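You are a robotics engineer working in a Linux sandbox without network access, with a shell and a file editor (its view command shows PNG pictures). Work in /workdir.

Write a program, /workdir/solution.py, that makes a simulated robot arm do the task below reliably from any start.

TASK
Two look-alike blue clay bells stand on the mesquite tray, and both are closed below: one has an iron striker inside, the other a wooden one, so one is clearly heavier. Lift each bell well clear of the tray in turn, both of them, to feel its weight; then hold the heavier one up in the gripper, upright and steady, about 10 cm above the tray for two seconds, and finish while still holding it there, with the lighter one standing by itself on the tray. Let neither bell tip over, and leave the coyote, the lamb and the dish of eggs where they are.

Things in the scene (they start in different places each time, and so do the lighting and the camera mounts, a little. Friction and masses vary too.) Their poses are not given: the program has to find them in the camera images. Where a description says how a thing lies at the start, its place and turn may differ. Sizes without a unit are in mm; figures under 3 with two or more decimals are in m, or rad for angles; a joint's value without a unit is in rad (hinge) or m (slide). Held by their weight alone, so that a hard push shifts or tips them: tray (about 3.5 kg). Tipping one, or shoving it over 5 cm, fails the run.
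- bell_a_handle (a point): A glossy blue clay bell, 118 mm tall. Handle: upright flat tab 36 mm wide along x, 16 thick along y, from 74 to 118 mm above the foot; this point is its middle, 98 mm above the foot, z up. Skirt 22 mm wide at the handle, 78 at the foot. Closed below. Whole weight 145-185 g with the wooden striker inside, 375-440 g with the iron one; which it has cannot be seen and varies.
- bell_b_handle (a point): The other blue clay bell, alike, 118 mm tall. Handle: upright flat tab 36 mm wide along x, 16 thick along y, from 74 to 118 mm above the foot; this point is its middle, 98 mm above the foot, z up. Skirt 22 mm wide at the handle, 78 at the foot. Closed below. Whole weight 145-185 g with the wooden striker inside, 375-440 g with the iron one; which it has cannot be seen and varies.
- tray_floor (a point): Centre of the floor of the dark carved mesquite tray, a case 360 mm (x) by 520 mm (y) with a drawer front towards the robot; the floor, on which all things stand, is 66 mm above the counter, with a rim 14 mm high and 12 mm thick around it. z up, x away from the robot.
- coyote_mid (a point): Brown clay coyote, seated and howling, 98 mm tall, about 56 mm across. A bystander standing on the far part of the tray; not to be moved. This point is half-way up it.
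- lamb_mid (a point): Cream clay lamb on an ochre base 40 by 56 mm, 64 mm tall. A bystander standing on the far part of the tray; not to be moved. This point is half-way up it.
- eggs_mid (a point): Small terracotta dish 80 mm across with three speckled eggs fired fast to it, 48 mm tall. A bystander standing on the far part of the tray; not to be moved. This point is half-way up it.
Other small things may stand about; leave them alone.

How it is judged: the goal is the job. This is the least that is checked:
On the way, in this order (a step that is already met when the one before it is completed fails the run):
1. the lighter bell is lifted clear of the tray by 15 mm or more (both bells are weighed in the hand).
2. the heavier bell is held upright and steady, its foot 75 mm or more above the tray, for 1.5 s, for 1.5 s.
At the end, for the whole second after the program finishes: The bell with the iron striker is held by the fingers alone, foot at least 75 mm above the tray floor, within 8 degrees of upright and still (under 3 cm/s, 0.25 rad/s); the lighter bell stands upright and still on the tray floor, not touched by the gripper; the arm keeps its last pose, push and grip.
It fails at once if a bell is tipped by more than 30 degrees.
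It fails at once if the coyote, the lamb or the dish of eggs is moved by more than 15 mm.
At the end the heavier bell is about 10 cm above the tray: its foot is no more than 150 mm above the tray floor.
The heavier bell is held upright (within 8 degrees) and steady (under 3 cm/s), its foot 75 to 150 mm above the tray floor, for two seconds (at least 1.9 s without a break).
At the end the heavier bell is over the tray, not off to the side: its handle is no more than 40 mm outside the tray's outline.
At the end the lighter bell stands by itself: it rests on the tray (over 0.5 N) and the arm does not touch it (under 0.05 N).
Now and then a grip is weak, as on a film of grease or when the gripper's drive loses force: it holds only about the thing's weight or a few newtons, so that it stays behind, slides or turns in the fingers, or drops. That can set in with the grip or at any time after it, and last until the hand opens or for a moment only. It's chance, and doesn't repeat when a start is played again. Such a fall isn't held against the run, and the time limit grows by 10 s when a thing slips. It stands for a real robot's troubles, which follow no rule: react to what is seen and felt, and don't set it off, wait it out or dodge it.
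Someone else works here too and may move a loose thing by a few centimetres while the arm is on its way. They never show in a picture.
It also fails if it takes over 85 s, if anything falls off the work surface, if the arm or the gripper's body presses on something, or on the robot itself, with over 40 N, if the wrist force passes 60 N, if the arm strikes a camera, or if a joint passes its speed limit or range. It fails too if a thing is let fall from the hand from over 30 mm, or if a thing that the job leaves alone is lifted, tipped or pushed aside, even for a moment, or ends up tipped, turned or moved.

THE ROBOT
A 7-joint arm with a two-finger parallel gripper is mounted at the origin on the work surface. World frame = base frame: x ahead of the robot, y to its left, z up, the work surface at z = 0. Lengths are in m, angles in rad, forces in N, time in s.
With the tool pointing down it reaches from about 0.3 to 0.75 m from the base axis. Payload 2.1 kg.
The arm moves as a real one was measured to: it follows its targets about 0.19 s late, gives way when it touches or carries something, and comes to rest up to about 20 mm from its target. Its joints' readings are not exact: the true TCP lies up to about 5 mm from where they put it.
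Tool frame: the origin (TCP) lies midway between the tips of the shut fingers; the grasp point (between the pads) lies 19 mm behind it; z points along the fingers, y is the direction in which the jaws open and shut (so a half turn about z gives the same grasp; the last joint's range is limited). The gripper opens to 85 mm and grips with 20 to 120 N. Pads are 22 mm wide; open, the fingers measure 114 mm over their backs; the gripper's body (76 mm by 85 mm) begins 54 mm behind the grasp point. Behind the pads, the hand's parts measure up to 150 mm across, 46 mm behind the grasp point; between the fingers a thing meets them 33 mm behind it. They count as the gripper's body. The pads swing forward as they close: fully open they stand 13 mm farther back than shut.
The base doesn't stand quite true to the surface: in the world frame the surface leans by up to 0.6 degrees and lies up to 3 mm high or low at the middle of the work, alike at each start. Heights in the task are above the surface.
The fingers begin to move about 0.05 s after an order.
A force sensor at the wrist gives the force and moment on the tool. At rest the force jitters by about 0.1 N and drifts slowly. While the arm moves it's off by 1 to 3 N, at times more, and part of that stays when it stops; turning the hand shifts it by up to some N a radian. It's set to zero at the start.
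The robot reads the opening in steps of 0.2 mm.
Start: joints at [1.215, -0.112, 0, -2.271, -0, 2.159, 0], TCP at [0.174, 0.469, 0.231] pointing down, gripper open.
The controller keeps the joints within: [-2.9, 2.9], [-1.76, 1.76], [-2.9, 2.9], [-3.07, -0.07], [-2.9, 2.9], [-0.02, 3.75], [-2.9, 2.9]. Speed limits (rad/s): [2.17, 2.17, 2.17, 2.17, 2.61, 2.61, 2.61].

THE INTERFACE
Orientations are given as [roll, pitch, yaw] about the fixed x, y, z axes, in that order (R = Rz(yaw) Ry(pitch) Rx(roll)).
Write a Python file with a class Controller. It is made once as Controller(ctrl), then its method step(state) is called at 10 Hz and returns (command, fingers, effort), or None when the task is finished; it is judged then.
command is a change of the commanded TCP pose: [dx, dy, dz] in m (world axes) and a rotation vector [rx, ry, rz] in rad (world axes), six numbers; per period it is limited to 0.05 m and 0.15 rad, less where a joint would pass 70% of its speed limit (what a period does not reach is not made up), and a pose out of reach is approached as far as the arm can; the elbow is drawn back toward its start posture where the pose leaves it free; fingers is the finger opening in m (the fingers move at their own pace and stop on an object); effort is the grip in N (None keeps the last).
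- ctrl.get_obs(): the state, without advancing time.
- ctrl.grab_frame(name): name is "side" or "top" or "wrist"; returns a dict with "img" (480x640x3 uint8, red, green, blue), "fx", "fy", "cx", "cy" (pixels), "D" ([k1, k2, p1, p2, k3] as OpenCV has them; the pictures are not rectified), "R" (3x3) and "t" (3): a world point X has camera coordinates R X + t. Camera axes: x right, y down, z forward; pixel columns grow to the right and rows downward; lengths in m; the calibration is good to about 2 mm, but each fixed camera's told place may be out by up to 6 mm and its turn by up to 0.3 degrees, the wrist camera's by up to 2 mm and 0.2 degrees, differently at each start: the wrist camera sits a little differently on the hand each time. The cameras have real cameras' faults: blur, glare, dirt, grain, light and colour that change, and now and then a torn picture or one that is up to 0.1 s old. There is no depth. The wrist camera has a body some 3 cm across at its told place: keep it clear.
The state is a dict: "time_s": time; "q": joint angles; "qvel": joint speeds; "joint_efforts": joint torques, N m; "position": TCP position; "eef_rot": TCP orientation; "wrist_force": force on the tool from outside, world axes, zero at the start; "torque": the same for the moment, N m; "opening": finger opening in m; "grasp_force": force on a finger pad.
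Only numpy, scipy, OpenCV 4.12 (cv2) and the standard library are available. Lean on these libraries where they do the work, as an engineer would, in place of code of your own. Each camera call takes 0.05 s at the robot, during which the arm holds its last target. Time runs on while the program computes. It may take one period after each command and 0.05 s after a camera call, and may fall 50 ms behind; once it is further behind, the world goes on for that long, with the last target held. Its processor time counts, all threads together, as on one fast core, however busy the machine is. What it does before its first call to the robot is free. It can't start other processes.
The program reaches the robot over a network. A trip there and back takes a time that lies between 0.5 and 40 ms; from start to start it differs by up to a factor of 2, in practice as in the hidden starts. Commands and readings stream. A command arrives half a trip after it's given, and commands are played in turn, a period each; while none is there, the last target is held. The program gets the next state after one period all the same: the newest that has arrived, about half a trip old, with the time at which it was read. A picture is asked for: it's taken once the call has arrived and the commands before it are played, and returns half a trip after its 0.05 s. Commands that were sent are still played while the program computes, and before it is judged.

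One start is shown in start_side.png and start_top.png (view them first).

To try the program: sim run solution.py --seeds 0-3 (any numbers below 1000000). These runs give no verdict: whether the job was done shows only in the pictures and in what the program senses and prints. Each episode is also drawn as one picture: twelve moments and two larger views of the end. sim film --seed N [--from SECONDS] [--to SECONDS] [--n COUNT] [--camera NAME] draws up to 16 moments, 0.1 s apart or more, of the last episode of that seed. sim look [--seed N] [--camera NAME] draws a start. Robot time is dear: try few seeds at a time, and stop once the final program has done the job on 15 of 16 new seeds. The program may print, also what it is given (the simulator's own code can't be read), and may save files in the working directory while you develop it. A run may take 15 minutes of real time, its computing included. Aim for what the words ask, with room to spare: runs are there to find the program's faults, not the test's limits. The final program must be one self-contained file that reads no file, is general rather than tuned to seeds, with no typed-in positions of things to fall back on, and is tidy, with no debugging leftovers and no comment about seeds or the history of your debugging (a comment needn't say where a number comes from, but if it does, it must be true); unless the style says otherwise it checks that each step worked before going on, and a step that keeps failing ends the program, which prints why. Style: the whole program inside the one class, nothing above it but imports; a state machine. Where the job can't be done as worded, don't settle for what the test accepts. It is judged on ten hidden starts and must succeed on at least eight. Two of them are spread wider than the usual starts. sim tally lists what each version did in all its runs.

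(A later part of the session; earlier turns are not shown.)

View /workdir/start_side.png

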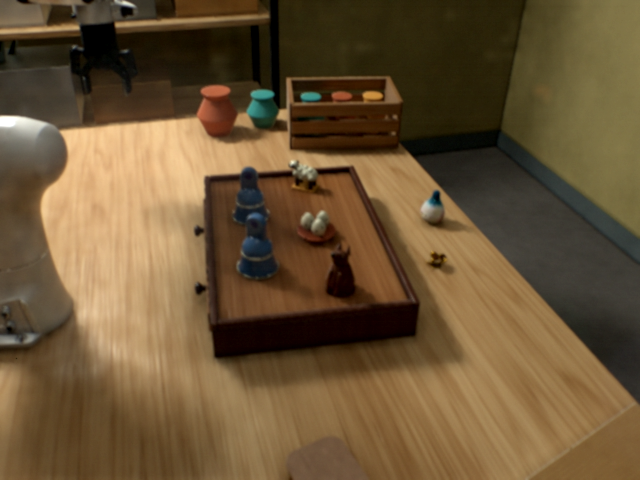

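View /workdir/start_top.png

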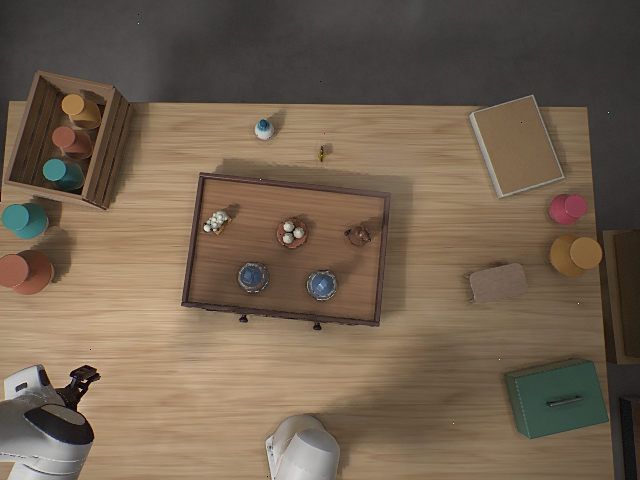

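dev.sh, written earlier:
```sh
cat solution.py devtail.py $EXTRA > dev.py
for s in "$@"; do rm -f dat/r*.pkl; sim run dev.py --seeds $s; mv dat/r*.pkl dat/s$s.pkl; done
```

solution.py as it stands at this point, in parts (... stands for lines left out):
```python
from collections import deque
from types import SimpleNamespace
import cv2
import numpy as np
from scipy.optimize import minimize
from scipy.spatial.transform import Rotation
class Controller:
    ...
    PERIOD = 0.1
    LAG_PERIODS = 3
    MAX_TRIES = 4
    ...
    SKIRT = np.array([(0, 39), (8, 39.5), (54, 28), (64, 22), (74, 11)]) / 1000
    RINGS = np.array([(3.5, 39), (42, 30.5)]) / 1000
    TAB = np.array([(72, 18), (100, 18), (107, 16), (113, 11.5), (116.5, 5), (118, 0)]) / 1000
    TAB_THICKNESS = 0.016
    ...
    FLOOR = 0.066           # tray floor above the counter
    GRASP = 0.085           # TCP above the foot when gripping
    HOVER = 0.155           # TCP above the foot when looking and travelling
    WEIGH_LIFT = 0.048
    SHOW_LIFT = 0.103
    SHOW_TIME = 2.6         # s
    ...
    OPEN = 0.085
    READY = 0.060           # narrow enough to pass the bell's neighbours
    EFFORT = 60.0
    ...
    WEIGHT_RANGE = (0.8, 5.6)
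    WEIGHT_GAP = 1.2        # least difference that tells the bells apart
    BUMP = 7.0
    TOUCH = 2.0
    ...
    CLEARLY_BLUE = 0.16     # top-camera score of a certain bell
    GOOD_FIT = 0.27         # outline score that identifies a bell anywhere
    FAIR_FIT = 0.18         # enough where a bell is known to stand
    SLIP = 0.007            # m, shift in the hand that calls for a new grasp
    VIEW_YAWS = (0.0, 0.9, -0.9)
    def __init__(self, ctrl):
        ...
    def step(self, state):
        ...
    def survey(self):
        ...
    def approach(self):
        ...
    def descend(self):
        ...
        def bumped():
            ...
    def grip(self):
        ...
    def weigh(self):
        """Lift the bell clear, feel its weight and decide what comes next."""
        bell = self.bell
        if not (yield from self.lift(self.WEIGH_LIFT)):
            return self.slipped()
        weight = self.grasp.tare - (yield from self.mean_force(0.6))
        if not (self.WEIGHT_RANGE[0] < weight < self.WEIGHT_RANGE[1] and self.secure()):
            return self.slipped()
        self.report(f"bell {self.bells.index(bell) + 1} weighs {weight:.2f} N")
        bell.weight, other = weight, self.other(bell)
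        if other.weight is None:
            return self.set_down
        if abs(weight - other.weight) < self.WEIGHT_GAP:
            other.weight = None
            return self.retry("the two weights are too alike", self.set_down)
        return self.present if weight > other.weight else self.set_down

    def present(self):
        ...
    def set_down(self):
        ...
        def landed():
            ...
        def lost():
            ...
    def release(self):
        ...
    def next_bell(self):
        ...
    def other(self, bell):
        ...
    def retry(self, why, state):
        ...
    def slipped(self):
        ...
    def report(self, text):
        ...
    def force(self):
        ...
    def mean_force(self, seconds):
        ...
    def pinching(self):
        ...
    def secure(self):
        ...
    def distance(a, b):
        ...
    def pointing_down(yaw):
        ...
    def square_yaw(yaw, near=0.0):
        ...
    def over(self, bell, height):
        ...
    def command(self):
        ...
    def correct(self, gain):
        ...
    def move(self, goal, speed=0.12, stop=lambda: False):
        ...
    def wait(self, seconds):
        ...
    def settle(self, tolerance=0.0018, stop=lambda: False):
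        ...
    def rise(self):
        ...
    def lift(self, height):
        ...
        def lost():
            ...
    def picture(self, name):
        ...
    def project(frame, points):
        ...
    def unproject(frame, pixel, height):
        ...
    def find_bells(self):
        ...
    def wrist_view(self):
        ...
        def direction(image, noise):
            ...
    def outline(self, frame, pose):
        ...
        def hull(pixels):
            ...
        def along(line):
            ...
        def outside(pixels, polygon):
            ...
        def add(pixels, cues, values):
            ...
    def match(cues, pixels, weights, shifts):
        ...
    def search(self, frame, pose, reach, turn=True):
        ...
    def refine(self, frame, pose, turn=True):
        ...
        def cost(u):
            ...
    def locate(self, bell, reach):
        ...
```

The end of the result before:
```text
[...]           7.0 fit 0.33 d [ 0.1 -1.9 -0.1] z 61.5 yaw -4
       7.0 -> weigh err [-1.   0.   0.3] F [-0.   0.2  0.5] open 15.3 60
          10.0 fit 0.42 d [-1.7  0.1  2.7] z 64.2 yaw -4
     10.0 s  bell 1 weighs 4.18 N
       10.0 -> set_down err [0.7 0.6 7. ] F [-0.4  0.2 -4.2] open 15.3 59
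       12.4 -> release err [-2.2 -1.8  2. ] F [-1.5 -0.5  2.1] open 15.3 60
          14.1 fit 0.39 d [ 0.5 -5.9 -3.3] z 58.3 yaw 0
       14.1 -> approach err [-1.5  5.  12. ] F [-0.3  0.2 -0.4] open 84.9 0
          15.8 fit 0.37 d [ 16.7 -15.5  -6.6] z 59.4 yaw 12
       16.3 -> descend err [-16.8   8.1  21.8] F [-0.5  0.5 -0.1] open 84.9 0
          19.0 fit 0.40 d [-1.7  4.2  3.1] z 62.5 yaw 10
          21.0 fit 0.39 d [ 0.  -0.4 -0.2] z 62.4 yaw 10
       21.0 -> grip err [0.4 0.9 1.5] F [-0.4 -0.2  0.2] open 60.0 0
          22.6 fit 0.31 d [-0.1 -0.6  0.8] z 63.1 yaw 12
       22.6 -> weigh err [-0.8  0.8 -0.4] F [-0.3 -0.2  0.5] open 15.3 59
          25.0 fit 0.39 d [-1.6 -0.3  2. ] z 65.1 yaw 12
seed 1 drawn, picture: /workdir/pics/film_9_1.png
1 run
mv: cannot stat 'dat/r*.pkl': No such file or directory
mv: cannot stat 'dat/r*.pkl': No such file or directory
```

```bash
cd /workdir; python3 - <<'E'
s=open('solution.py').read()
s=s.replace('f"bell {self.bells.index(bell) + 1} weighs {weight:.2f} N"','f"the {\'first\' if bell is self.bells[0] else \'second\'} bell weighs {weight:.2f} N"')
open('solution.py','w').write(s)
E
cat > tr.py <<'E'
import pickle,sys,numpy as np
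np.set_printoptions(precision=1,suppress=True,linewidth=200,floatmode='fixed')
F,L=pickle.load(open(f'dat/s{sys.argv[1]}.pkl','rb'))
for st,n,tg,tr,fi in L:
    if float(sys.argv[2])<=st['time_s']<=float(sys.argv[3]): print(f"{st['time_s']:.2f} {n} z {st['position'][2]*1e3:.1f} e",(st['position']-tg[:3])*1e3,'trim',tr[:3]*1e3,'F',st['wrist_force'],'T',st['torque']*100,f"o {st['opening']*1e3:.1f} g {st['grasp_force']:.0f}")
E
bash dev.sh 1 11; python3 tr.py 1 5 14.5
```

```text
seed 1: ran (45.31 s, 0.32 s of it while the program computed)
  peaks (forces smoothed over 0.04 s; joint_speed as a share of its limit): {'wrist_N': 5.1, 'joint_speed': 0.35}
  printed:
       0.0 -> approach err [-1.7  1.5  0. ] F [0. 0. 0.] open 85.4 0
          2.7 fit 0.40 d [16.3 -3.5 -6.3] z 59.7 yaw -1
       3.1 -> descend err [-19.6  -0.    6.1] F [-0.6 -0.   0. ] open 85.1 0
          5.5 fit 0.45 d [-2.3  0.8  1.8] z 61.5 yaw -1
       5.5 -> grip err [-0.9  0.1  1.3] F [-0.4  0.   0.2] open 60.0 0
          7.1 fit 0.33 d [ 0.2 -1.9  0.2] z 61.7 yaw -5
       7.1 -> weigh err [-1.   0.   0.3] F [-0.1  0.3  0.6] open 15.3 60
          10.0 fit 0.42 d [-1.8  0.1  2.3] z 64.0 yaw -5
     10.0 s  the first bell weighs 4.24 N
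       10.0 -> set_down err [0.7 0.6 7. ] F [-0.4  0.2 -4.2] open 15.3 59
       12.5 -> release err [-1.8 -1.7  2. ] F [-1.8 -0.7  3.3] open 15.3 60
          14.2 fit 0.39 d [ 0.9 -5.7 -2.5] z 59.0 yaw 0
       14.2 -> approach err [-1.4  5.  12. ] F [-0.4  0.2 -0. ] open 84.9 0
          15.9 fit 0.37 d [ 16.6 -15.5  -6.5] z 59.5 yaw 12
       16.4 -> descend err [-16.7   8.1  21.7] F [-0.4  0.3  0.3] open 84.9 0
          19.1 fit 0.40 d [-1.7  4.   3.2] z 62.7 yaw 11
          21.1 fit 0.40 d [ 0.5 -0.2 -0.9] z 61.8 yaw 11
       21.1 -> grip err [0.4 0.9 1.5] F [-0.3 -0.3  0.1] open 60.0 0
          22.7 fit 0.31 d [-0.6 -0.8  1.5] z 63.3 yaw 12
       22.7 -> weigh err [-0.8  0.8 -0.3] F [-0.2 -0.2  0.4] open 15.3 59
          25.1 fit 0.39 d [-1.3 -0.2  1.4] z 64.7 yaw 12
     25.1 s  the second bell weighs 1.73 N
       25.1 -> set_down err [ 0.6 -0.   3.9] F [-0.2  0.  -1.5] open 15.3 59
       27.0 -> release err [-3.8 -0.2  2. ] F [-2.1  0.4  5.7] open 15.3 60
          28.7 fit 0.36 d [-2.9 -3.3 -1.5] z 60.3 yaw 17
       28.7 -> approach err [ 1.  -5.5  5.5] F [-0.3 -0.2 -0.2] open 84.9 0
          30.4 fit 0.39 d [-0.4  0.5 -0.2] z 58.8 yaw 1
       30.8 -> descend err [-3.4 -7.  15.2] F [-0.4 -0.4  0.5] open 84.9 0
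          33.5 fit 0.42 d [-1.1  1.9  2.5] z 61.2 yaw -2
          35.0 fit 0.42 d [-0.  -0.5 -0.2] z 61.0 yaw -1
       35.0 -> grip err [ 1.4 -0.  -1. ] F [-0.4 -0.2  0.4] open 60.0 0
          36.5 fit 0.33 d [ 0.2 -0.8  0.3] z 61.4 yaw -4
       36.5 -> weigh err [ 0.8 -0.2 -1.6] F [-0.4  0.2 -0.8] open 15.3 60
          39.6 fit 0.41 d [-2.6 -0.4  3.3] z 64.6 yaw -4
     39.6 s  the first bell weighs 4.17 N
       39.6 -> present err [-0.4  0.1  1.9] F [-0.4  0.2 -3.8] open 15.3 60
          41.4 fit 0.44 d [-3.2 -0.4  4. ] z 65.4 yaw -4
          41.7 fit 0.44 d [-3.1 -0.4  4. ] z 65.4 yaw -4
          41.9 fit 0.44 d [-3.1 -0.4  4. ] z 65.4 yaw -4
          42.2 fit 0.44 d [-3.1 -0.4  4. ] z 65.4 yaw -4
          42.4 fit 0.44 d [-3.1 -0.4  4. ] z 65.4 yaw -4
          42.7 fit 0.44 d [-3.1 -0.4  4. ] z 65.4 yaw -4
          42.9 fit 0.44 d [-3.2 -0.4  4. ] z 65.4 yaw -4
          43.2 fit 0.44 d [-3.3 -0.4  4.1] z 65.4 yaw -4
          43.5 fit 0.44 d [-3.2 -0.3  4. ] z 65.3 yaw -4
          43.7 fit 0.44 d [-3.2 -0.3  4. ] z 65.3 yaw -4
          44.0 fit 0.44 d [-3.1 -0.4  4. ] z 65.4 yaw -4
     44.0 s  done: holding the heavier bell 104 mm above the tray
       44.0 -> None err [-0.4  0.   1.1] F [-0.4  0.1 -3.8] open 15.3 60
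seed 1 drawn, picture: /workdir/pics/film_10_1.png
1 run
seed 11: ran (41.76 s, 0.3 s of it while the program computed)
  peaks (forces smoothed over 0.04 s; joint_speed as a share of its limit): {'wrist_N': 4.9, 'joint_speed': 0.56}
  printed:
       0.0 -> approach err [-1.5  1.3  0. ] F [0. 0. 0.] open 85.4 0
          2.7 fit 0.62 d [17.1  9.6 -4.7] z 61.3 yaw -40
          4.4 fit 0.60 d [-1.1 -3.4 -0. ] z 61.3 yaw -39
       4.8 -> descend err [-4.2 -1.4  1. ] F [-0.3  0.4  0. ] open 85.1 0
          6.0 fit 0.61 d [-1.6  0.5  0.7] z 62.0 yaw -36
       6.0 -> grip err [ 1.   0.4 -0.8] F [-0.1 -0.1  0.4] open 60.0 0
          7.5 fit 0.54 d [2.1 3.  1.3] z 63.3 yaw -38
       7.5 -> weigh err [ 2.   1.1 -1.7] F [-0.6 -0.1  1.4] open 15.3 59
          10.6 fit 0.59 d [ 0.  0. -0.] z 63.3 yaw -38
     10.6 s  the first bell weighs 3.82 N
       10.6 -> set_down err [0.8 1.4 8.3] F [-0.1  0.5 -3.6] open 15.3 59
       13.1 -> release err [-3.  -1.9  2. ] F [-1.4 -0.9  3. ] open 15.3 59
          14.8 fit 0.59 d [-1.6 -1.4  0.8] z 62.8 yaw -38
       14.8 -> approach err [-1.5  5.8 10.9] F [-0.   0.4  0.2] open 84.9 0
          16.5 fit 0.67 d [16.6 -3.  -2.3] z 63.7 yaw -3
       16.9 -> descend err [-13.1   0.6  18.3] F [-0.3  0.4  0.2] open 84.9 0
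          19.6 fit 0.70 d [-1.2  1.4  0.2] z 63.9 yaw -4
       19.6 -> grip err [ 0.2 -0.1 -2.6] F [-0.5  0.2  0.2] open 60.0 0
          21.1 fit 0.62 d [ 0.6 -0.5 -0.8] z 63.1 yaw -3
       21.1 -> weigh err [ 3.4 -0.1 -1.1] F [-0.4  0.3 -0.5] open 15.8 8
          23.3 fit 0.61 d [-0.2 -0.1  0.3] z 63.5 yaw -3
     23.3 s  the second bell weighs 1.55 N
       23.3 -> set_down err [-0.9  0.1 -0.3] F [-0.   0.  -1.5] open 15.1 63
       25.0 -> release err [-3.4 -0.1  2. ] F [-4.8  0.6 11.1] open 15.1 65
          26.7 fit 0.66 d [-6.8 -1.8 -2.4] z 61.5 yaw 0
       26.7 -> approach err [ 1.8 -5.4  1.1] F [-0.1  0.1 -0. ] open 84.9 0
          28.4 fit 0.61 d [-0.3  0.6 -0.1] z 62.7 yaw -39
       28.8 -> descend err [-2.9 -1.3  7.9] F [-0.4 -0.1  0.4] open 84.9 0
          31.4 fit 0.61 d [-1.2  0.4  0.8] z 63.5 yaw -36
       31.4 -> grip err [ 0.9  0.4 -0.8] F [-0.3  0.3  0.2] open 60.0 0
          33.0 fit 0.52 d [ 1.8  1.7 -1. ] z 62.5 yaw -39
       33.0 -> weigh err [ 1.3  0.3 -0.4] F [-0.3  0.1 -0.3] open 15.3 60
          35.9 fit 0.58 d [0.  0.1 0.6] z 63.1 yaw -39
     35.9 s  the first bell weighs 3.96 N
       35.9 -> present err [ 1.4 -0.3  1.1] F [-0.1  0.3 -3.7] open 15.3 59
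          37.8 fit 0.56 d [-0.2  0.   0.6] z 63.1 yaw -39
          38.0 fit 0.57 d [-0.4  0.1  0.5] z 63.0 yaw -39
          38.3 fit 0.57 d [-0.3  0.1  0.6] z 63.0 yaw -39
          38.6 fit 0.57 d [-0.3  0.1  0.6] z 63.1 yaw -39
          38.8 fit 0.56 d [-0.2  0.1  0.5] z 63.0 yaw -39
          39.1 fit 0.56 d [-0.3  0.1  0.6] z 63.1 yaw -39
          39.4 fit 0.56 d [-0.3  0.1  0.6] z 63.1 yaw -39
          39.6 fit 0.57 d [-0.3  0.1  0.6] z 63.1 yaw -39
          39.9 fit 0.56 d [-0.4  0.2  0.5] z 63.0 yaw -39
          40.1 fit 0.56 d [-0.3  0.1  0.6] z 63.1 yaw -39
          40.4 fit 0.57 d [-0.4  0.1  0.6] z 63.1 yaw -39
     40.4 s  done: holding the heavier bell 105 mm above the tray
       40.4 -> None err [-0.4  0.1  1.9] F [-0.3  0.3 -3.8] open 15.3 59
seed 11 drawn, picture: /workdir/pics/film_11_11.png
1 run
5.01 descend z 141.4 e [ 1.8  0.7 -3.2] trim [-2.0 -0.6  4.4] F [-0.5  0.1  0.0] T [ 2.3  7.8 -1.0] o 60.0 g 0
5.11 descend z 142.2 e [ 1.0  0.4 -2.5] trim [-2.3 -0.7  5.1] F [-0.3  0.1  0.2] T [1.6 8.5 0.1] o 60.0 g 0
5.21 descend z 143.3 e [ 0.3  0.2 -1.4] trim [-2.4 -0.8  5.5] F [-0.3  0.2  0.2] T [2.0 9.2 0.7] o 60.0 g 0
5.31 descend z 144.5 e [-0.2  0.2 -0.2] trim [-2.3 -0.9  5.6] F [-0.6  0.3  0.1] T [2.2 8.5 0.3] o 60.0 g 0
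5.41 descend z 145.4 e [-0.6  0.1  0.8] trim [-2.1 -0.9  5.4] F [-0.6 -0.0  0.0] T [1.5 8.9 0.1] o 60.0 g 0
5.51 grip z 146.0 e [-0.9  0.1  1.3] trim [-1.9 -0.9  5.0] F [-0.4  0.0  0.2] T [ 0.8  9.6 -0.6] o 60.0 g 0
5.67 grip z 146.1 e [-0.9  0.0  1.4] trim [-1.9 -0.9  5.0] F [-0.6  0.0  0.1] T [ 1.8  9.3 -0.6] o 60.0 g 0
5.77 grip z 146.0 e [-1.0 -0.0  1.3] trim [-1.9 -0.9  5.0] F [-0.6  0.1  0.1] T [ 1.2  9.1 -0.6] o 60.0 g 0
5.87 grip z 146.0 e [-1.0 -0.0  1.3] trim [-1.9 -0.9  5.0] F [-0.3  0.1  0.2] T [ 1.6 10.2 -0.4] o 60.0 g 0
5.97 grip z 146.0 e [-1.0 -0.0  1.3] trim [-1.9 -0.9  5.0] F [-0.6  0.2  0.1] T [ 0.9  9.0 -0.6] o 60.0 g 0
6.07 grip z 146.0 e [-1.0 -0.0  1.3] trim [-1.9 -0.9  5.0] F [-0.5  0.1  0.1] T [ 1.2  8.6 -0.2] o 60.0 g 0
6.17 grip z 146.0 e [-1.0 -0.0  1.3] trim [-1.9 -0.9  5.0] F [-0.5 -0.0 -0.1] T [ 1.4  7.4 -1.0] o 54.1 g 0
6.27 grip z 146.0 e [-1.0 -0.0  1.3] trim [-1.9 -0.9  5.0] F [-0.6  0.1  0.0] T [ 1.4  7.9 -0.4] o 39.3 g 0
6.37 grip z 146.0 e [-1.0 -0.0  1.3] trim [-1.9 -0.9  5.0] F [-0.7 -0.1  0.1] T [ 1.5  8.8 -0.4] o 24.2 g 0
6.47 grip z 146.1 e [-1.0  0.2  1.4] trim [-1.9 -0.9  5.0] F [-0.2  0.8 -0.4] T [19.2 -1.2  0.2] o 16.7 g 0
6.57 grip z 146.4 e [-0.9  0.1  1.7] trim [-1.9 -0.9  5.0] F [ 0.2  0.4 -2.5] T [  0.3 -11.8   0.9] o 15.3 g 59
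6.67 grip z 146.3 e [-1.0  0.0  1.7] trim [-1.9 -0.9  5.0] F [-0.2  0.1  0.6] T [-15.3   2.1   0.8] o 15.3 g 60
6.77 grip z 146.3 e [-1.0  0.1  1.6] trim [-1.9 -0.9  5.0] F [-0.0  0.2  0.6] T [-13.5   2.4   0.6] o 15.3 g 60
6.87 grip z 146.3 e [-1.0  0.0  1.7] trim [-1.9 -0.9  5.0] F [-0.1  0.3  0.5] T [-12.6   3.7   0.3] o 15.3 g 60
6.97 grip z 146.3 e [-1.0  0.0  1.6] trim [-1.9 -0.9  5.0] F [-0.0  0.3  0.7] T [-11.5   3.4   0.5] o 15.3 g 60
7.07 weigh z 146.3 e [-1.0  0.0  0.3] trim [-1.6 -0.9  5.0] F [-0.1  0.3  0.6] T [-11.8   4.1  -0.6] o 15.3 g 60
7.22 weigh z 146.3 e [-1.0  0.0 -3.5] trim [-1.4 -0.9  5.0] F [-0.1  0.5  0.8] T [-12.6   3.7   0.5] o 15.3 g 60
7.32 weigh z 146.4 e [-1.0  0.0 -9.1] trim [-1.1 -0.9  5.0] F [-0.1  0.2  0.0] T [-10.1   4.4   0.5] o 15.3 g 60
7.42 weigh z 146.4 e [ -1.0   0.0 -15.8] trim [-0.9 -0.9  5.0] F [-0.2  0.2 -2.3] T [-5.8 -0.4  0.8] o 15.3 g 59
7.52 weigh z 146.6 e [ -0.9  -0.0 -22.9] trim [-0.6 -0.9  5.0] F [-0.4  0.1 -4.2] T [-1.7  4.2  0.5] o 15.3 g 59
7.62 weigh z 147.7 e [ -0.8   0.1 -29.2] trim [-0.4 -1.0  5.0] F [-0.4  0.3 -5.0] T [ 1.7 -0.4  0.8] o 15.3 g 59
7.72 weigh z 151.2 e [ -1.4  -0.2 -32.4] trim [-0.1 -0.9  5.0] F [-0.3  0.0 -4.5] T [-2.3  5.6  0.9] o 15.3 g 59
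7.82 weigh z 157.5 e [ -2.0  -0.2 -31.7] trim [ 0.4 -0.9  5.0] F [-1.0  0.1 -3.7] T [-2.4  5.8 -0.8] o 15.3 g 59
7.92 weigh z 165.4 e [ -1.9  -0.0 -27.5] trim [ 0.9 -0.9  5.0] F [-1.0 -0.3 -3.9] T [-1.2  4.3 -0.7] o 15.3 g 59
8.02 weigh z 173.2 e [ -1.6   0.3 -21.2] trim [ 1.3 -0.9  5.0] F [-0.6  0.5 -3.4] T [-1.2  4.8 -0.1] o 15.3 g 59
8.12 weigh z 179.5 e [ -1.2   0.5 -14.9] trim [ 1.3 -0.9  5.0] F [-0.4  0.2 -3.5] T [-1.6  3.6  0.5] o 15.3 g 59
8.22 weigh z 183.5 e [ -1.0   0.7 -10.9] trim [ 1.3 -0.9  5.0] F [-0.3  0.5 -4.2] T [-0.5  3.7  0.0] o 15.3 g 59
8.32 weigh z 185.0 e [-1.0  0.7 -9.4] trim [ 1.3 -0.9  5.0] F [-0.6 -0.0 -3.9] T [-1.3  2.5 -0.0] o 15.3 g 59
8.42 weigh z 185.0 e [-1.1  0.6 -9.3] trim [ 1.6 -1.1  7.8] F [-0.5  0.0 -4.1] T [-3.2  5.6 -1.2] o 15.3 g 59
8.52 weigh z 185.0 e [-1.3  0.5 -9.3] trim [ 2.0 -1.2 10.6] F [-0.6  0.1 -4.1] T [-1.6  2.3 -0.9] o 15.3 g 59
8.62 weigh z 185.2 e [-1.5  0.4 -9.1] trim [ 2.4 -1.4 13.3] F [-0.6  0.1 -4.5] T [-3.2  5.5 -0.2] o 15.3 g 59
8.72 weigh z 186.5 e [-1.4  0.5 -7.9] trim [ 2.9 -1.5 15.7] F [-0.7  0.0 -4.6] T [-1.5  4.2  0.2] o 15.3 g 59
8.82 weigh z 188.7 e [-0.9  0.8 -5.6] trim [ 3.1 -1.8 17.4] F [-0.5 -0.2 -4.2] T [-1.5  1.7  0.3] o 15.3 g 59
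8.92 weigh z 191.4 e [-0.3  1.2 -2.9] trim [ 3.2 -2.1 18.2] F [-0.9  0.2 -4.3] T [ 0.1  2.4 -0.2] o 15.3 g 59
9.02 weigh z 194.0 e [ 0.2  1.5 -0.4] trim [ 3.2 -2.6 18.3] F [-0.4 -0.1 -4.4] T [-0.5  0.5  0.2] o 15.3 g 59
9.12 weigh z 195.8 e [0.5 1.7 1.5] trim [ 3.0 -3.1 17.9] F [-0.4 -0.1 -3.9] T [-0.4  2.1 -1.6] o 15.3 g 59
9.22 weigh z 196.8 e [0.5 1.6 2.4] trim [ 2.9 -3.6 17.2] F [-0.3  0.0 -3.9] T [0.0 1.2 0.3] o 15.3 g 59
9.32 weigh z 197.0 e [0.5 1.3 2.7] trim [ 2.9 -3.6 17.2] F [-0.5  0.2 -4.2] T [-0.9  3.0  0.8] o 15.3 g 59
9.42 weigh z 197.0 e [0.6 0.9 2.6] trim [ 2.9 -3.6 17.2] F [-0.5  0.2 -4.3] T [-0.7  0.8  0.4] o 15.3 g 59
9.52 weigh z 197.0 e [0.7 0.6 2.6] trim [ 2.9 -3.6 17.2] F [-0.4  0.1 -4.1] T [-0.6  2.8  0.1] o 15.3 g 59
9.62 weigh z 197.0 e [0.7 0.6 2.6] trim [ 2.9 -3.6 17.2] F [-0.4  0.2 -4.1] T [ 0.3  3.1 -0.7] o 15.3 g 59
9.72 weigh z 197.0 e [0.7 0.6 2.6] trim [ 2.9 -3.6 17.2] F [-0.3  0.1 -4.1] T [ 0.9  1.6 -0.3] o 15.3 g 59
9.82 weigh z 197.0 e [0.7 0.6 2.6] trim [ 2.9 -3.6 17.2] F [-0.4  0.2 -4.1] T [0.4 2.7 0.1] o 15.3 g 59
9.92 weigh z 197.0 e [0.7 0.6 2.6] trim [ 2.9 -3.6 17.2] F [-0.5  0.0 -4.2] T [0.2 2.9 0.2] o 15.3 g 59
10.02 set_down z 197.0 e [0.7 0.6 7.0] trim [ 2.7 -3.7 17.2] F [-0.4  0.2 -4.2] T [-0.8  2.7 -1.1] o 15.3 g 59
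10.18 set_down z 197.0 e [ 0.7  0.6 17.3] trim [ 2.5 -3.9 17.2] F [-0.4  0.2 -4.1] T [ 0.3  3.0 -0.3] o 15.3 g 59
10.28 set_down z 196.9 e [ 0.7  0.5 29.6] trim [ 2.3 -4.0 17.2] F [-0.2  0.1 -4.0] T [ 4.1 -2.5 -0.6] o 15.3 g 59
10.38 set_down z 195.4 e [-0.5 -0.2 38.3] trim [ 2.5 -3.9 17.2] F [ 0.2  0.2 -3.1] T [ 5.4 -6.6 -0.2] o 15.3 g 59
10.47 set_down z 189.6 e [-2.9 -1.7 36.9] trim [ 3.2 -3.5 17.2] F [-0.1 -0.1 -3.3] T [0.8 3.2 0.0] o 15.3 g 59
10.57 set_down z 179.9 e [-4.3 -2.6 27.2] trim [ 3.2 -3.5 17.2] F [-0.5  0.1 -4.4] T [3.9 0.7 0.1] o 15.3 g 59
10.68 set_down z 169.7 e [-5.0 -3.2 17.0] trim [ 3.2 -3.5 17.2] F [-0.9 -0.3 -4.8] T [2.4 0.0 0.8] o 15.3 g 59
10.78 set_down z 163.0 e [-5.2 -3.3 12.1] trim [ 3.2 -3.5 17.2] F [-0.8  0.3 -5.0] T [ 1.8 -0.0  0.2] o 15.3 g 59
10.88 set_down z 160.5 e [-4.8 -3.1 11.5] trim [ 3.2 -3.5 17.2] F [-0.3  0.3 -4.5] T [ 6.0 -2.4  0.7] o 15.3 g 59
10.97 set_down z 160.4 e [-4.4 -2.8 13.1] trim [ 3.2 -3.5 17.2] F [-0.1  0.2 -3.7] T [ 4.8 -2.5  0.1] o 15.3 g 59
11.07 set_down z 160.5 e [-4.0 -2.6 15.0] trim [ 3.2 -3.5 17.2] F [-0.3  0.2 -3.8] T [ 4.9 -2.1  0.5] o 15.3 g 59
11.18 set_down z 160.0 e [-3.8 -2.5 16.3] trim [ 3.2 -3.5 17.2] F [-0.3  0.1 -3.8] T [ 4.4 -2.2 -0.3] o 15.3 g 59
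11.28 set_down z 158.7 e [-3.8 -2.6 16.8] trim [ 3.2 -3.5 17.2] F [-0.4  0.2 -4.0] T [ 4.6 -1.5 -0.6] o 15.3 g 59
11.38 set_down z 156.8 e [-3.9 -2.6 16.8] trim [ 3.2 -3.5 17.2] F [-0.0  0.2 -3.9] T [ 4.5 -1.4  0.2] o 15.3 g 59
11.47 set_down z 154.8 e [-4.0 -2.7 16.5] trim [ 3.2 -3.5 17.2] F [-0.3 -0.2 -4.2] T [ 3.6 -1.0 -0.4] o 15.3 g 59
11.57 set_down z 152.8 e [-4.0 -2.7 16.3] trim [ 3.2 -3.5 17.2] F [-0.4  0.0 -4.1] T [ 3.9 -0.1  0.1] o 15.3 g 59
11.68 set_down z 151.0 e [-4.0 -2.7 16.3] trim [ 3.2 -3.5 17.2] F [-0.4 -0.2 -4.3] T [ 4.8 -1.4 -0.2] o 15.3 g 59
11.78 set_down z 149.2 e [-3.9 -2.7 16.3] trim [ 3.2 -3.5 17.2] F [-0.4  0.2 -4.3] T [ 4.5 -0.5 -0.8] o 15.3 g 59
11.88 set_down z 147.4 e [-3.9 -2.7 16.3] trim [ 3.2 -3.5 17.2] F [-0.6 -0.1 -3.9] T [ 5.1 -0.9 -0.3] o 15.3 g 59
11.97 set_down z 146.6 e [-3.5 -2.6 17.3] trim [ 3.2 -3.5 17.2] F [-1.1 -0.7 -0.8] T [-3.3 17.5 -0.8] o 15.3 g 59
12.07 set_down z 146.6 e [-3.1 -2.4 19.1] trim [ 3.2 -3.5 17.2] F [-0.7 -0.2 -1.7] T [1.3 9.6 0.5] o 15.3 g 59
12.18 set_down z 146.5 e [-2.8 -2.2 20.8] trim [ 3.2 -3.5 17.2] F [-1.2 -0.4 -0.0] T [-3.1 19.9  0.1] o 15.3 g 59
12.28 set_down z 146.4 e [-2.5 -2.0 22.5] trim [ 3.2 -3.5 17.2] F [-1.3 -0.4  0.9] T [-3.0 23.2  0.2] o 15.3 g 59
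12.38 set_down z 146.3 e [-2.2 -1.8 24.2] trim [ 3.2 -3.5 17.2] F [-1.6 -0.7  2.0] T [-5.4 29.6  0.9] o 15.3 g 60
12.47 release z 146.3 e [-1.8 -1.7  2.0] trim [ 3.2 -3.5 17.2] F [-1.8 -0.7  3.3] T [-5.4 35.3  1.9] o 15.3 g 60
12.57 release z 145.7 e [-1.7 -1.6  1.5] trim [ 3.2 -3.5 17.2] F [-0.5  0.1  0.3] T [ 2.6  7.0 -0.0] o 21.2 g 0
12.68 release z 146.6 e [-1.1 -1.2  2.4] trim [ 3.2 -3.5 17.2] F [-0.6  0.2  0.3] T [ 1.3 11.5  0.5] o 36.0 g 0
12.78 release z 150.3 e [0.9 0.0 6.0] trim [ 3.2 -3.5 17.2] F [-0.6 -0.0  0.5] T [ 3.6  8.8 -0.1] o 51.0 g 0
12.88 release z 153.2 e [2.0 0.8 5.6] trim [ 2.7 -3.7 17.2] F [-0.3  0.1  0.2] T [ 2.0  9.3 -0.3] o 60.0 g 0
12.97 release z 154.5 e [ 2.3  1.0 -1.8] trim [ 2.1 -3.9 17.2] F [-0.2  0.0  0.2] T [ 2.7 10.3  0.5] o 60.0 g 0
13.07 release z 155.3 e [  1.9   0.8 -13.3] trim [ 1.6 -4.1 17.2] F [-0.5  0.3 -0.2] T [ 0.7 10.6  0.9] o 60.0 g 0
13.18 release z 158.1 e [  1.2   0.4 -24.6] trim [ 1.3 -4.2 17.2] F [-0.6  0.4 -0.5] T [ 0.4 11.6  0.0] o 60.0 g 0
13.28 release z 165.3 e [  0.9   0.4 -31.4] trim [ 1.1 -4.3 17.2] F [-0.0  0.5 -0.7] T [ 1.8 11.0  0.7] o 60.0 g 0
13.38 release z 177.1 e [  1.2   0.6 -32.0] trim [ 0.8 -4.5 17.2] F [-0.3  0.7 -0.3] T [ 0.8  9.2 -0.3] o 60.0 g 0
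13.47 release z 191.6 e [  1.5   0.8 -26.1] trim [ 0.4 -4.7 17.2] F [-0.9 -0.3  0.1] T [1.9 9.0 0.1] o 60.0 g 0
13.57 release z 206.7 e [  1.6   0.9 -14.3] trim [ 0.0 -4.9 17.2] F [-0.6 -0.2  0.6] T [ 1.6  9.1 -0.9] o 60.0 g 0
13.68 release z 219.7 e [ 1.2  0.8 -1.3] trim [ 0.0 -4.9 17.2] F [-0.3 -0.2  0.7] T [ 1.9  8.6 -0.3] o 60.0 g 0
13.78 release z 228.7 e [0.6 0.4 7.7] trim [ 0.0 -4.9 17.2] F [-0.1 -0.1  0.8] T [ 2.1  9.5 -0.3] o 60.0 g 0
13.88 release z 232.7 e [ 0.0  0.1 11.7] trim [ 0.0 -4.9 17.2] F [-0.3  0.0  0.7] T [ 1.5 10.8  0.3] o 60.0 g 0
13.97 release z 233.1 e [-0.4 -0.2 12.1] trim [ 0.0 -4.9 17.2] F [-0.4  0.1 -0.2] T [ 0.9 10.1  1.0] o 65.8 g 0
14.07 release z 233.0 e [-0.7 -0.3 12.0] trim [ 0.0 -4.9 17.2] F [-0.5  0.3  0.1] T [ 0.9  9.2 -0.5] o 79.3 g 0
14.18 approach z 233.0 e [-1.4  5.0 12.0] trim [ 0.0 -4.9 17.2] F [-0.4  0.2 -0.0] T [ 1.7 10.1 -0.5] o 84.9 g 0
14.38 approach z 233.0 e [-3.5 19.8 12.0] trim [ 0.0 -4.9 17.2] F [-0.6  0.4  0.1] T [ 3.3 11.4 -0.2] o 84.9 g 0
14.47 approach z 232.9 e [-6.2 41.1 11.9] trim [ 0.0 -4.9 17.2] F [-1.0  1.1 -0.2] T [ 9.2 12.9  0.7] o 84.9 g 0
```

View /workdir/pics/film_11_11.png

```bash
cd /workdir; python3 tr.py 11 20.3 26; python3 tr.py 11 0 2.8
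```

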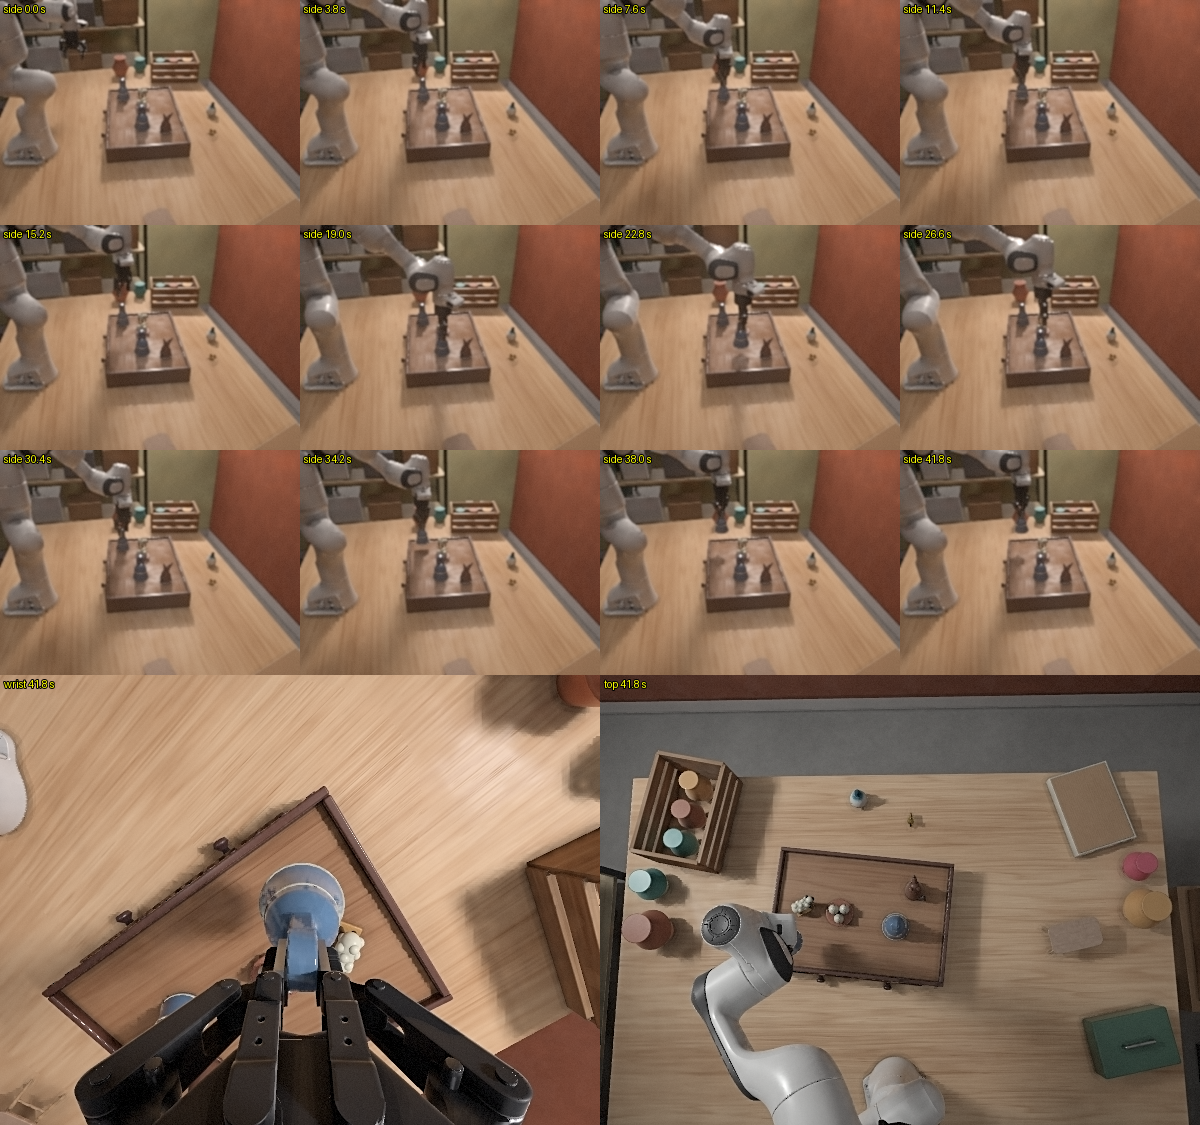

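```text
20.34 grip z 148.4 e [ 3.0 -0.2 -0.3] trim [ 6.5 -1.6  4.7] F [-0.1 -0.1 -0.1] T [ 1.8 10.5  0.1] o 40.5 g 0
20.44 grip z 148.4 e [ 2.9 -0.1 -0.3] trim [ 6.5 -1.6  4.7] F [-0.2 -0.1 -0.1] T [ 1.1 11.4  0.6] o 25.4 g 0
20.54 grip z 148.4 e [ 2.9 -0.1 -0.3] trim [ 6.5 -1.6  4.7] F [-0.1  0.6  0.0] T [18.7  7.4 -1.4] o 17.4 g 0
20.64 grip z 148.8 e [ 3.3 -0.1  0.1] trim [ 6.5 -1.6  4.7] F [-0.2 -0.4 -0.7] T [-8.2  8.3  0.9] o 15.3 g 59
20.74 grip z 148.9 e [ 3.4 -0.2  0.2] trim [ 6.5 -1.6  4.7] F [ 0.1  0.1 -1.6] T [0.1 2.6 1.1] o 15.3 g 59
20.84 grip z 148.9 e [ 3.4 -0.2  0.2] trim [ 6.5 -1.6  4.7] F [-0.7  0.1 -1.4] T [-1.2 15.4  1.5] o 15.3 g 59
20.94 grip z 148.9 e [ 3.4 -0.1  0.2] trim [ 6.5 -1.6  4.7] F [-0.5  0.0 -0.4] T [-2.2 10.7 -0.0] o 15.8 g 10
21.04 grip z 148.9 e [ 3.4 -0.1  0.2] trim [ 6.5 -1.6  4.7] F [-0.4  0.1 -0.5] T [-1.2 11.1  0.2] o 15.8 g 8
21.14 weigh z 148.9 e [ 3.4 -0.1 -1.1] trim [ 5.7 -1.6  4.7] F [-0.4  0.3 -0.5] T [-1.1 11.3 -0.7] o 15.8 g 8
21.30 weigh z 148.9 e [ 3.4 -0.1 -4.8] trim [ 4.8 -1.5  4.7] F [-0.3  0.2 -0.4] T [-1.3 11.1 -0.2] o 15.8 g 8
21.40 weigh z 148.9 e [  3.4  -0.1 -10.2] trim [ 4.0 -1.5  4.7] F [-0.4  0.1 -0.5] T [-0.0 11.3  0.2] o 15.8 g 8
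21.50 weigh z 149.2 e [  3.6   0.1 -16.5] trim [ 3.1 -1.5  4.7] F [-0.1  0.1 -1.4] T [ 1.2  7.0 -0.4] o 15.1 g 63
21.60 weigh z 149.7 e [  2.9  -0.0 -23.1] trim [ 2.3 -1.5  4.7] F [-0.4 -0.1 -2.1] T [-0.2 10.5  1.1] o 15.1 g 63
21.70 weigh z 152.6 e [  2.3  -0.1 -27.3] trim [ 1.8 -1.5  4.7] F [-0.5  0.3 -2.0] T [1.1 8.2 0.8] o 15.1 g 63
21.80 weigh z 158.3 e [  2.2  -0.1 -28.2] trim [ 1.2 -1.5  4.7] F [-0.4 -0.3 -1.7] T [-0.1  7.7  0.8] o 15.1 g 63
21.90 weigh z 165.6 e [  2.1  -0.1 -26.3] trim [ 0.7 -1.4  4.7] F [-0.2  0.7 -1.6] T [-0.4  5.6 -0.4] o 15.1 g 63
22.00 weigh z 173.4 e [  2.0   0.0 -22.2] trim [ 0.2 -1.5  4.7] F [-0.8  0.3 -1.1] T [-0.7  6.5  0.4] o 15.1 g 63
22.10 weigh z 180.6 e [  1.5   0.1 -16.4] trim [-0.2 -1.5  4.7] F [-0.5 -0.2 -1.2] T [ 0.6  6.7 -0.7] o 15.1 g 63
22.20 weigh z 186.3 e [  0.9   0.3 -10.6] trim [-0.2 -1.5  4.7] F [-0.3  0.0 -0.5] T [0.9 6.2 0.4] o 15.1 g 63
22.30 weigh z 190.2 e [ 0.3  0.4 -6.7] trim [-0.2 -1.5  4.7] F [-0.3  0.4 -1.6] T [-0.0  7.6  0.7] o 15.1 g 63
22.40 weigh z 192.0 e [-0.2  0.4 -4.9] trim [-0.2 -1.5  4.7] F [-0.1  0.0 -1.3] T [0.4 7.1 0.6] o 15.1 g 63
22.50 weigh z 192.3 e [-0.4  0.4 -4.6] trim [-0.1 -1.6  6.1] F [ 0.2  0.1 -1.4] T [-0.5  6.7  0.4] o 15.1 g 63
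22.60 weigh z 192.3 e [-0.6  0.4 -4.7] trim [-0.1 -1.6  6.1] F [-0.1  0.1 -1.4] T [-0.4  7.7 -0.4] o 15.1 g 63
22.70 weigh z 192.2 e [-0.8  0.3 -4.7] trim [-0.1 -1.6  6.1] F [ 0.1  0.0 -1.5] T [ 0.0  7.5 -0.7] o 15.1 g 63
22.80 weigh z 192.3 e [-0.9  0.3 -4.6] trim [-0.1 -1.6  6.1] F [ 0.0  0.1 -1.3] T [-0.6  8.0 -0.4] o 15.1 g 63
22.90 weigh z 192.4 e [-0.9  0.3 -4.6] trim [-0.1 -1.6  6.1] F [-0.0  0.0 -1.5] T [-0.5  6.4  0.4] o 15.1 g 63
23.00 weigh z 192.4 e [-0.9  0.2 -4.5] trim [-0.1 -1.6  6.1] F [-0.1  0.1 -1.4] T [0.0 6.8 0.0] o 15.1 g 63
23.10 weigh z 192.4 e [-0.9  0.2 -4.5] trim [-0.1 -1.6  6.1] F [ 0.0 -0.0 -1.5] T [-0.0  7.9 -0.0] o 15.1 g 63
23.20 weigh z 192.4 e [-0.9  0.2 -4.5] trim [-0.1 -1.6  6.1] F [-0.1 -0.0 -1.4] T [-0.2  7.1 -0.6] o 15.1 g 63
23.30 set_down z 192.4 e [-0.9  0.1 -0.3] trim [ 0.2 -1.6  6.1] F [-0.0  0.0 -1.5] T [0.2 7.4 0.2] o 15.1 g 63
23.46 set_down z 192.4 e [-0.9  0.1  9.7] trim [ 0.4 -1.7  6.1] F [ 0.1  0.2 -1.5] T [0.1 7.8 0.0] o 15.1 g 63
23.56 set_down z 192.4 e [-0.9  0.1 21.5] trim [ 0.6 -1.7  6.1] F [ 0.0  0.1 -1.5] T [0.5 8.4 0.1] o 15.1 g 63
23.66 set_down z 191.7 e [-1.3  0.1 30.8] trim [ 0.9 -1.7  6.1] F [-0.1  0.4 -0.5] T [0.5 1.0 0.0] o 15.1 g 63
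23.76 set_down z 187.2 e [-3.1  0.1 30.5] trim [ 1.7 -1.7  6.1] F [-0.2  0.5 -0.3] T [ 1.0  6.8 -0.3] o 15.1 g 63
23.86 set_down z 178.4 e [-4.1  0.1 21.7] trim [ 1.7 -1.7  6.1] F [-0.6  0.7 -1.0] T [0.5 4.1 0.3] o 15.1 g 63
23.96 set_down z 168.7 e [-4.7  0.0 12.0] trim [ 1.7 -1.7  6.1] F [ 0.0  0.1 -1.8] T [ 1.1  4.1 -0.6] o 15.1 g 63
24.06 set_down z 161.9 e [-4.8 -0.1  7.0] trim [ 1.7 -1.7  6.1] F [-0.2  0.2 -2.5] T [0.3 5.0 1.4] o 15.1 g 63
24.16 set_down z 159.1 e [-4.4 -0.1  6.0] trim [ 1.7 -1.7  6.1] F [-0.2  0.1 -2.0] T [1.4 1.4 0.5] o 15.1 g 63
24.26 set_down z 158.8 e [-4.0 -0.2  7.5] trim [ 1.7 -1.7  6.1] F [-0.3  0.1 -1.7] T [-0.4  2.4  0.3] o 15.1 g 63
24.36 set_down z 158.8 e [-3.6 -0.1  9.3] trim [ 1.7 -1.7  6.1] F [-0.4  0.1 -1.2] T [1.3 1.4 0.6] o 15.1 g 63
24.46 set_down z 158.3 e [-3.3 -0.1 10.5] trim [ 1.7 -1.7  6.1] F [-0.4  0.5 -1.0] T [1.5 1.0 0.1] o 15.1 g 63
24.56 set_down z 156.9 e [-3.3 -0.1 10.9] trim [ 1.7 -1.7  6.1] F [-0.3  0.1 -1.2] T [0.9 3.1 0.7] o 15.1 g 63
24.66 set_down z 155.0 e [-3.3 -0.1 10.9] trim [ 1.7 -1.7  6.1] F [-0.9 -0.1 -1.3] T [ 1.0  3.7 -0.2] o 15.1 g 63
24.76 set_down z 153.0 e [-3.4 -0.1 10.7] trim [ 1.7 -1.7  6.1] F [-0.5  0.0 -1.2] T [0.6 4.2 0.1] o 15.1 g 63
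24.86 set_down z 151.0 e [-3.4 -0.1 10.5] trim [ 1.7 -1.7  6.1] F [-0.5 -0.1 -1.6] T [0.9 3.3 0.6] o 15.1 g 63
24.96 release z 149.2 e [-3.4 -0.1  2.0] trim [ 1.7 -1.7  6.1] F [-4.8  0.6 11.1] T [ 22.7 126.6  -0.9] o 15.1 g 65
25.06 release z 149.2 e [-2.8  0.0  2.0] trim [ 1.7 -1.7  6.1] F [-0.1  0.1 -0.0] T [ 1.6  7.0 -0.1] o 19.8 g 0
25.16 release z 149.2 e [-2.8 -0.0  1.9] trim [ 1.7 -1.7  6.1] F [-0.0 -0.1  0.1] T [0.6 6.7 1.0] o 34.6 g 0
25.26 release z 149.2 e [-2.8 -0.1  1.9] trim [ 1.7 -1.7  6.1] F [-0.1 -0.1  0.4] T [1.1 6.4 0.1] o 49.6 g 0
25.36 release z 149.2 e [-2.7 -0.1 -1.2] trim [ 2.4 -1.7  6.1] F [-0.3 -0.2 -0.0] T [1.7 7.0 0.1] o 59.9 g 0
25.46 release z 149.2 e [-2.8 -0.1 -9.6] trim [ 3.1 -1.6  6.1] F [-0.2 -0.0  0.2] T [ 0.4  7.3 -0.6] o 60.0 g 0
25.56 release z 149.3 e [ -2.7  -0.1 -21.3] trim [ 3.8 -1.6  6.1] F [-0.6 -0.2 -0.0] T [ 0.7  9.0 -0.3] o 60.0 g 0
25.66 release z 151.3 e [ -1.2  -0.1 -32.8] trim [ 4.1 -1.6  6.1] F [-0.4  0.2 -0.5] T [ 1.4 11.5  0.4] o 60.0 g 0
25.76 release z 157.2 e [  2.0  -0.2 -40.5] trim [ 3.6 -1.5  6.1] F [-0.1  0.5 -0.6] T [ 0.9  7.9 -0.2] o 60.0 g 0
25.86 release z 167.2 e [  4.1  -0.2 -42.3] trim [ 2.5 -1.5  6.1] F [-0.2  0.2 -0.5] T [ 0.8  9.4 -0.1] o 60.0 g 0
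25.96 release z 180.4 e [  5.2  -0.3 -37.4] trim [ 1.2 -1.4  6.1] F [-0.7  0.5 -0.1] T [ 0.4  9.6 -0.2] o 60.0 g 0
0.00 approach z 227.5 e [-1.5  1.3  0.0] trim [0.0 0.0 0.0] F [0.0 0.0 0.0] T [ 0.1 -0.8 -0.6] o 85.4 g 0
0.27 approach z 227.5 e [-5.8  5.0  0.2] trim [0.0 0.0 0.0] F [ 0.0 -0.1  0.1] T [ 0.4 -0.7 -0.3] o 85.1 g 0
0.37 approach z 227.4 e [-12.7  10.7   0.2] trim [0.0 0.0 0.0] F [0.1 0.2 0.1] T [2.0 2.1 0.6] o 85.1 g 0
0.47 approach z 226.7 e [-20.9  17.5  -0.2] trim [0.0 0.0 0.0] F [-0.9 -0.2  0.1] T [3.4 5.4 1.2] o 85.1 g 0
0.57 approach z 225.5 e [-28.0  24.2  -1.1] trim [0.0 0.0 0.0] F [-1.0  0.9 -0.3] T [4.9 6.5 1.0] o 85.1 g 0
0.67 approach z 224.0 e [-33.5  30.2  -2.2] trim [0.0 0.0 0.0] F [-0.3  0.6 -0.5] T [6.5 4.7 0.2] o 85.1 g 0
0.77 approach z 222.7 e [-37.5  35.1  -3.1] trim [0.0 0.0 0.0] F [ 0.1  0.3 -0.9] T [5.4 2.6 0.2] o 85.1 g 0
0.87 approach z 222.1 e [-40.7  38.7  -3.3] trim [0.0 0.0 0.0] F [ 0.3 -0.4  0.5] T [ 5.8  0.5 -0.1] o 85.1 g 0
0.97 approach z 221.9 e [-43.3  41.5  -3.0] trim [0.0 0.0 0.0] F [0.2 0.1 0.2] T [3.0 0.0 0.1] o 85.1 g 0
1.07 approach z 221.9 e [-45.4  43.4  -2.6] trim [0.0 0.0 0.0] F [-0.2  0.5 -0.1] T [2.5 1.5 0.5] o 85.1 g 0
1.17 approach z 221.9 e [-46.5  44.3  -2.2] trim [0.0 0.0 0.0] F [-0.5 -0.0 -0.8] T [ 2.7  0.4 -0.1] o 85.1 g 0
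1.27 approach z 221.7 e [-46.9  44.3  -1.9] trim [0.0 0.0 0.0] F [-0.5  0.3 -0.4] T [ 1.9 -0.3  0.7] o 85.1 g 0
1.37 approach z 221.4 e [-46.5  43.5  -1.8] trim [0.0 0.0 0.0] F [-0.4 -1.5 -0.5] T [1.6 0.7 0.7] o 85.1 g 0
1.47 approach z 221.0 e [-45.4  42.1  -1.7] trim [0.0 0.0 0.0] F [ 0.5 -1.0 -0.6] T [ 1.0  1.0 -0.2] o 85.1 g 0
1.57 approach z 220.6 e [-43.5  39.9  -1.7] trim [0.0 0.0 0.0] F [ 0.0 -0.2  0.6] T [-0.7  0.1 -0.8] o 85.1 g 0
1.67 approach z 220.5 e [-41.0  36.8  -1.4] trim [0.0 0.0 0.0] F [-0.0 -0.1  0.4] T [ 0.4 -0.7  0.7] o 85.1 g 0
1.77 approach z 220.5 e [-38.2  32.8  -1.1] trim [0.0 0.0 0.0] F [0.4 0.4 1.4] T [-0.5 -0.5 -0.4] o 85.1 g 0
1.87 approach z 220.5 e [-35.0  27.9  -0.8] trim [0.0 0.0 0.0] F [-0.2 -0.1  0.6] T [-2.0  0.5 -0.2] o 85.1 g 0
1.97 approach z 220.6 e [-31.3  22.1  -0.5] trim [0.0 0.0 0.0] F [ 0.3 -0.4 -0.4] T [-2.2  0.1 -0.4] o 85.1 g 0
2.07 approach z 220.6 e [-26.9  15.8  -0.4] trim [0.0 0.0 0.0] F [-0.2 -0.3  0.2] T [-3.1  1.5 -0.7] o 85.1 g 0
2.17 approach z 220.4 e [-21.1   8.9  -0.6] trim [0.0 0.0 0.0] F [ 0.6 -0.2 -0.5] T [-5.1  2.9 -0.5] o 85.1 g 0
2.27 approach z 220.1 e [-15.4   3.2  -0.9] trim [0.0 0.0 0.0] F [-0.1 -0.3  0.2] T [-4.1  1.8 -0.6] o 85.1 g 0
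2.37 approach z 219.9 e [-11.4  -0.3  -1.1] trim [0.0 0.0 0.0] F [ 0.7 -0.2  0.1] T [-2.1  0.5 -0.8] o 85.1 g 0
2.47 approach z 219.6 e [-9.3 -1.9 -1.4] trim [0.0 0.0 0.0] F [-0.0 -0.5  0.3] T [0.9 2.1 0.4] o 85.1 g 0
2.57 approach z 219.3 e [-8.5 -2.2 -1.7] trim [0.0 0.0 0.0] F [-0.2  0.0  0.2] T [ 0.5  4.0 -1.0] o 85.1 g 0
2.67 approach z 219.3 e [-8.8 -2.2 -1.6] trim [0.0 0.0 0.0] F [-0.3 -0.0  0.4] T [ 1.1  4.6 -0.2] o 85.1 g 0
```

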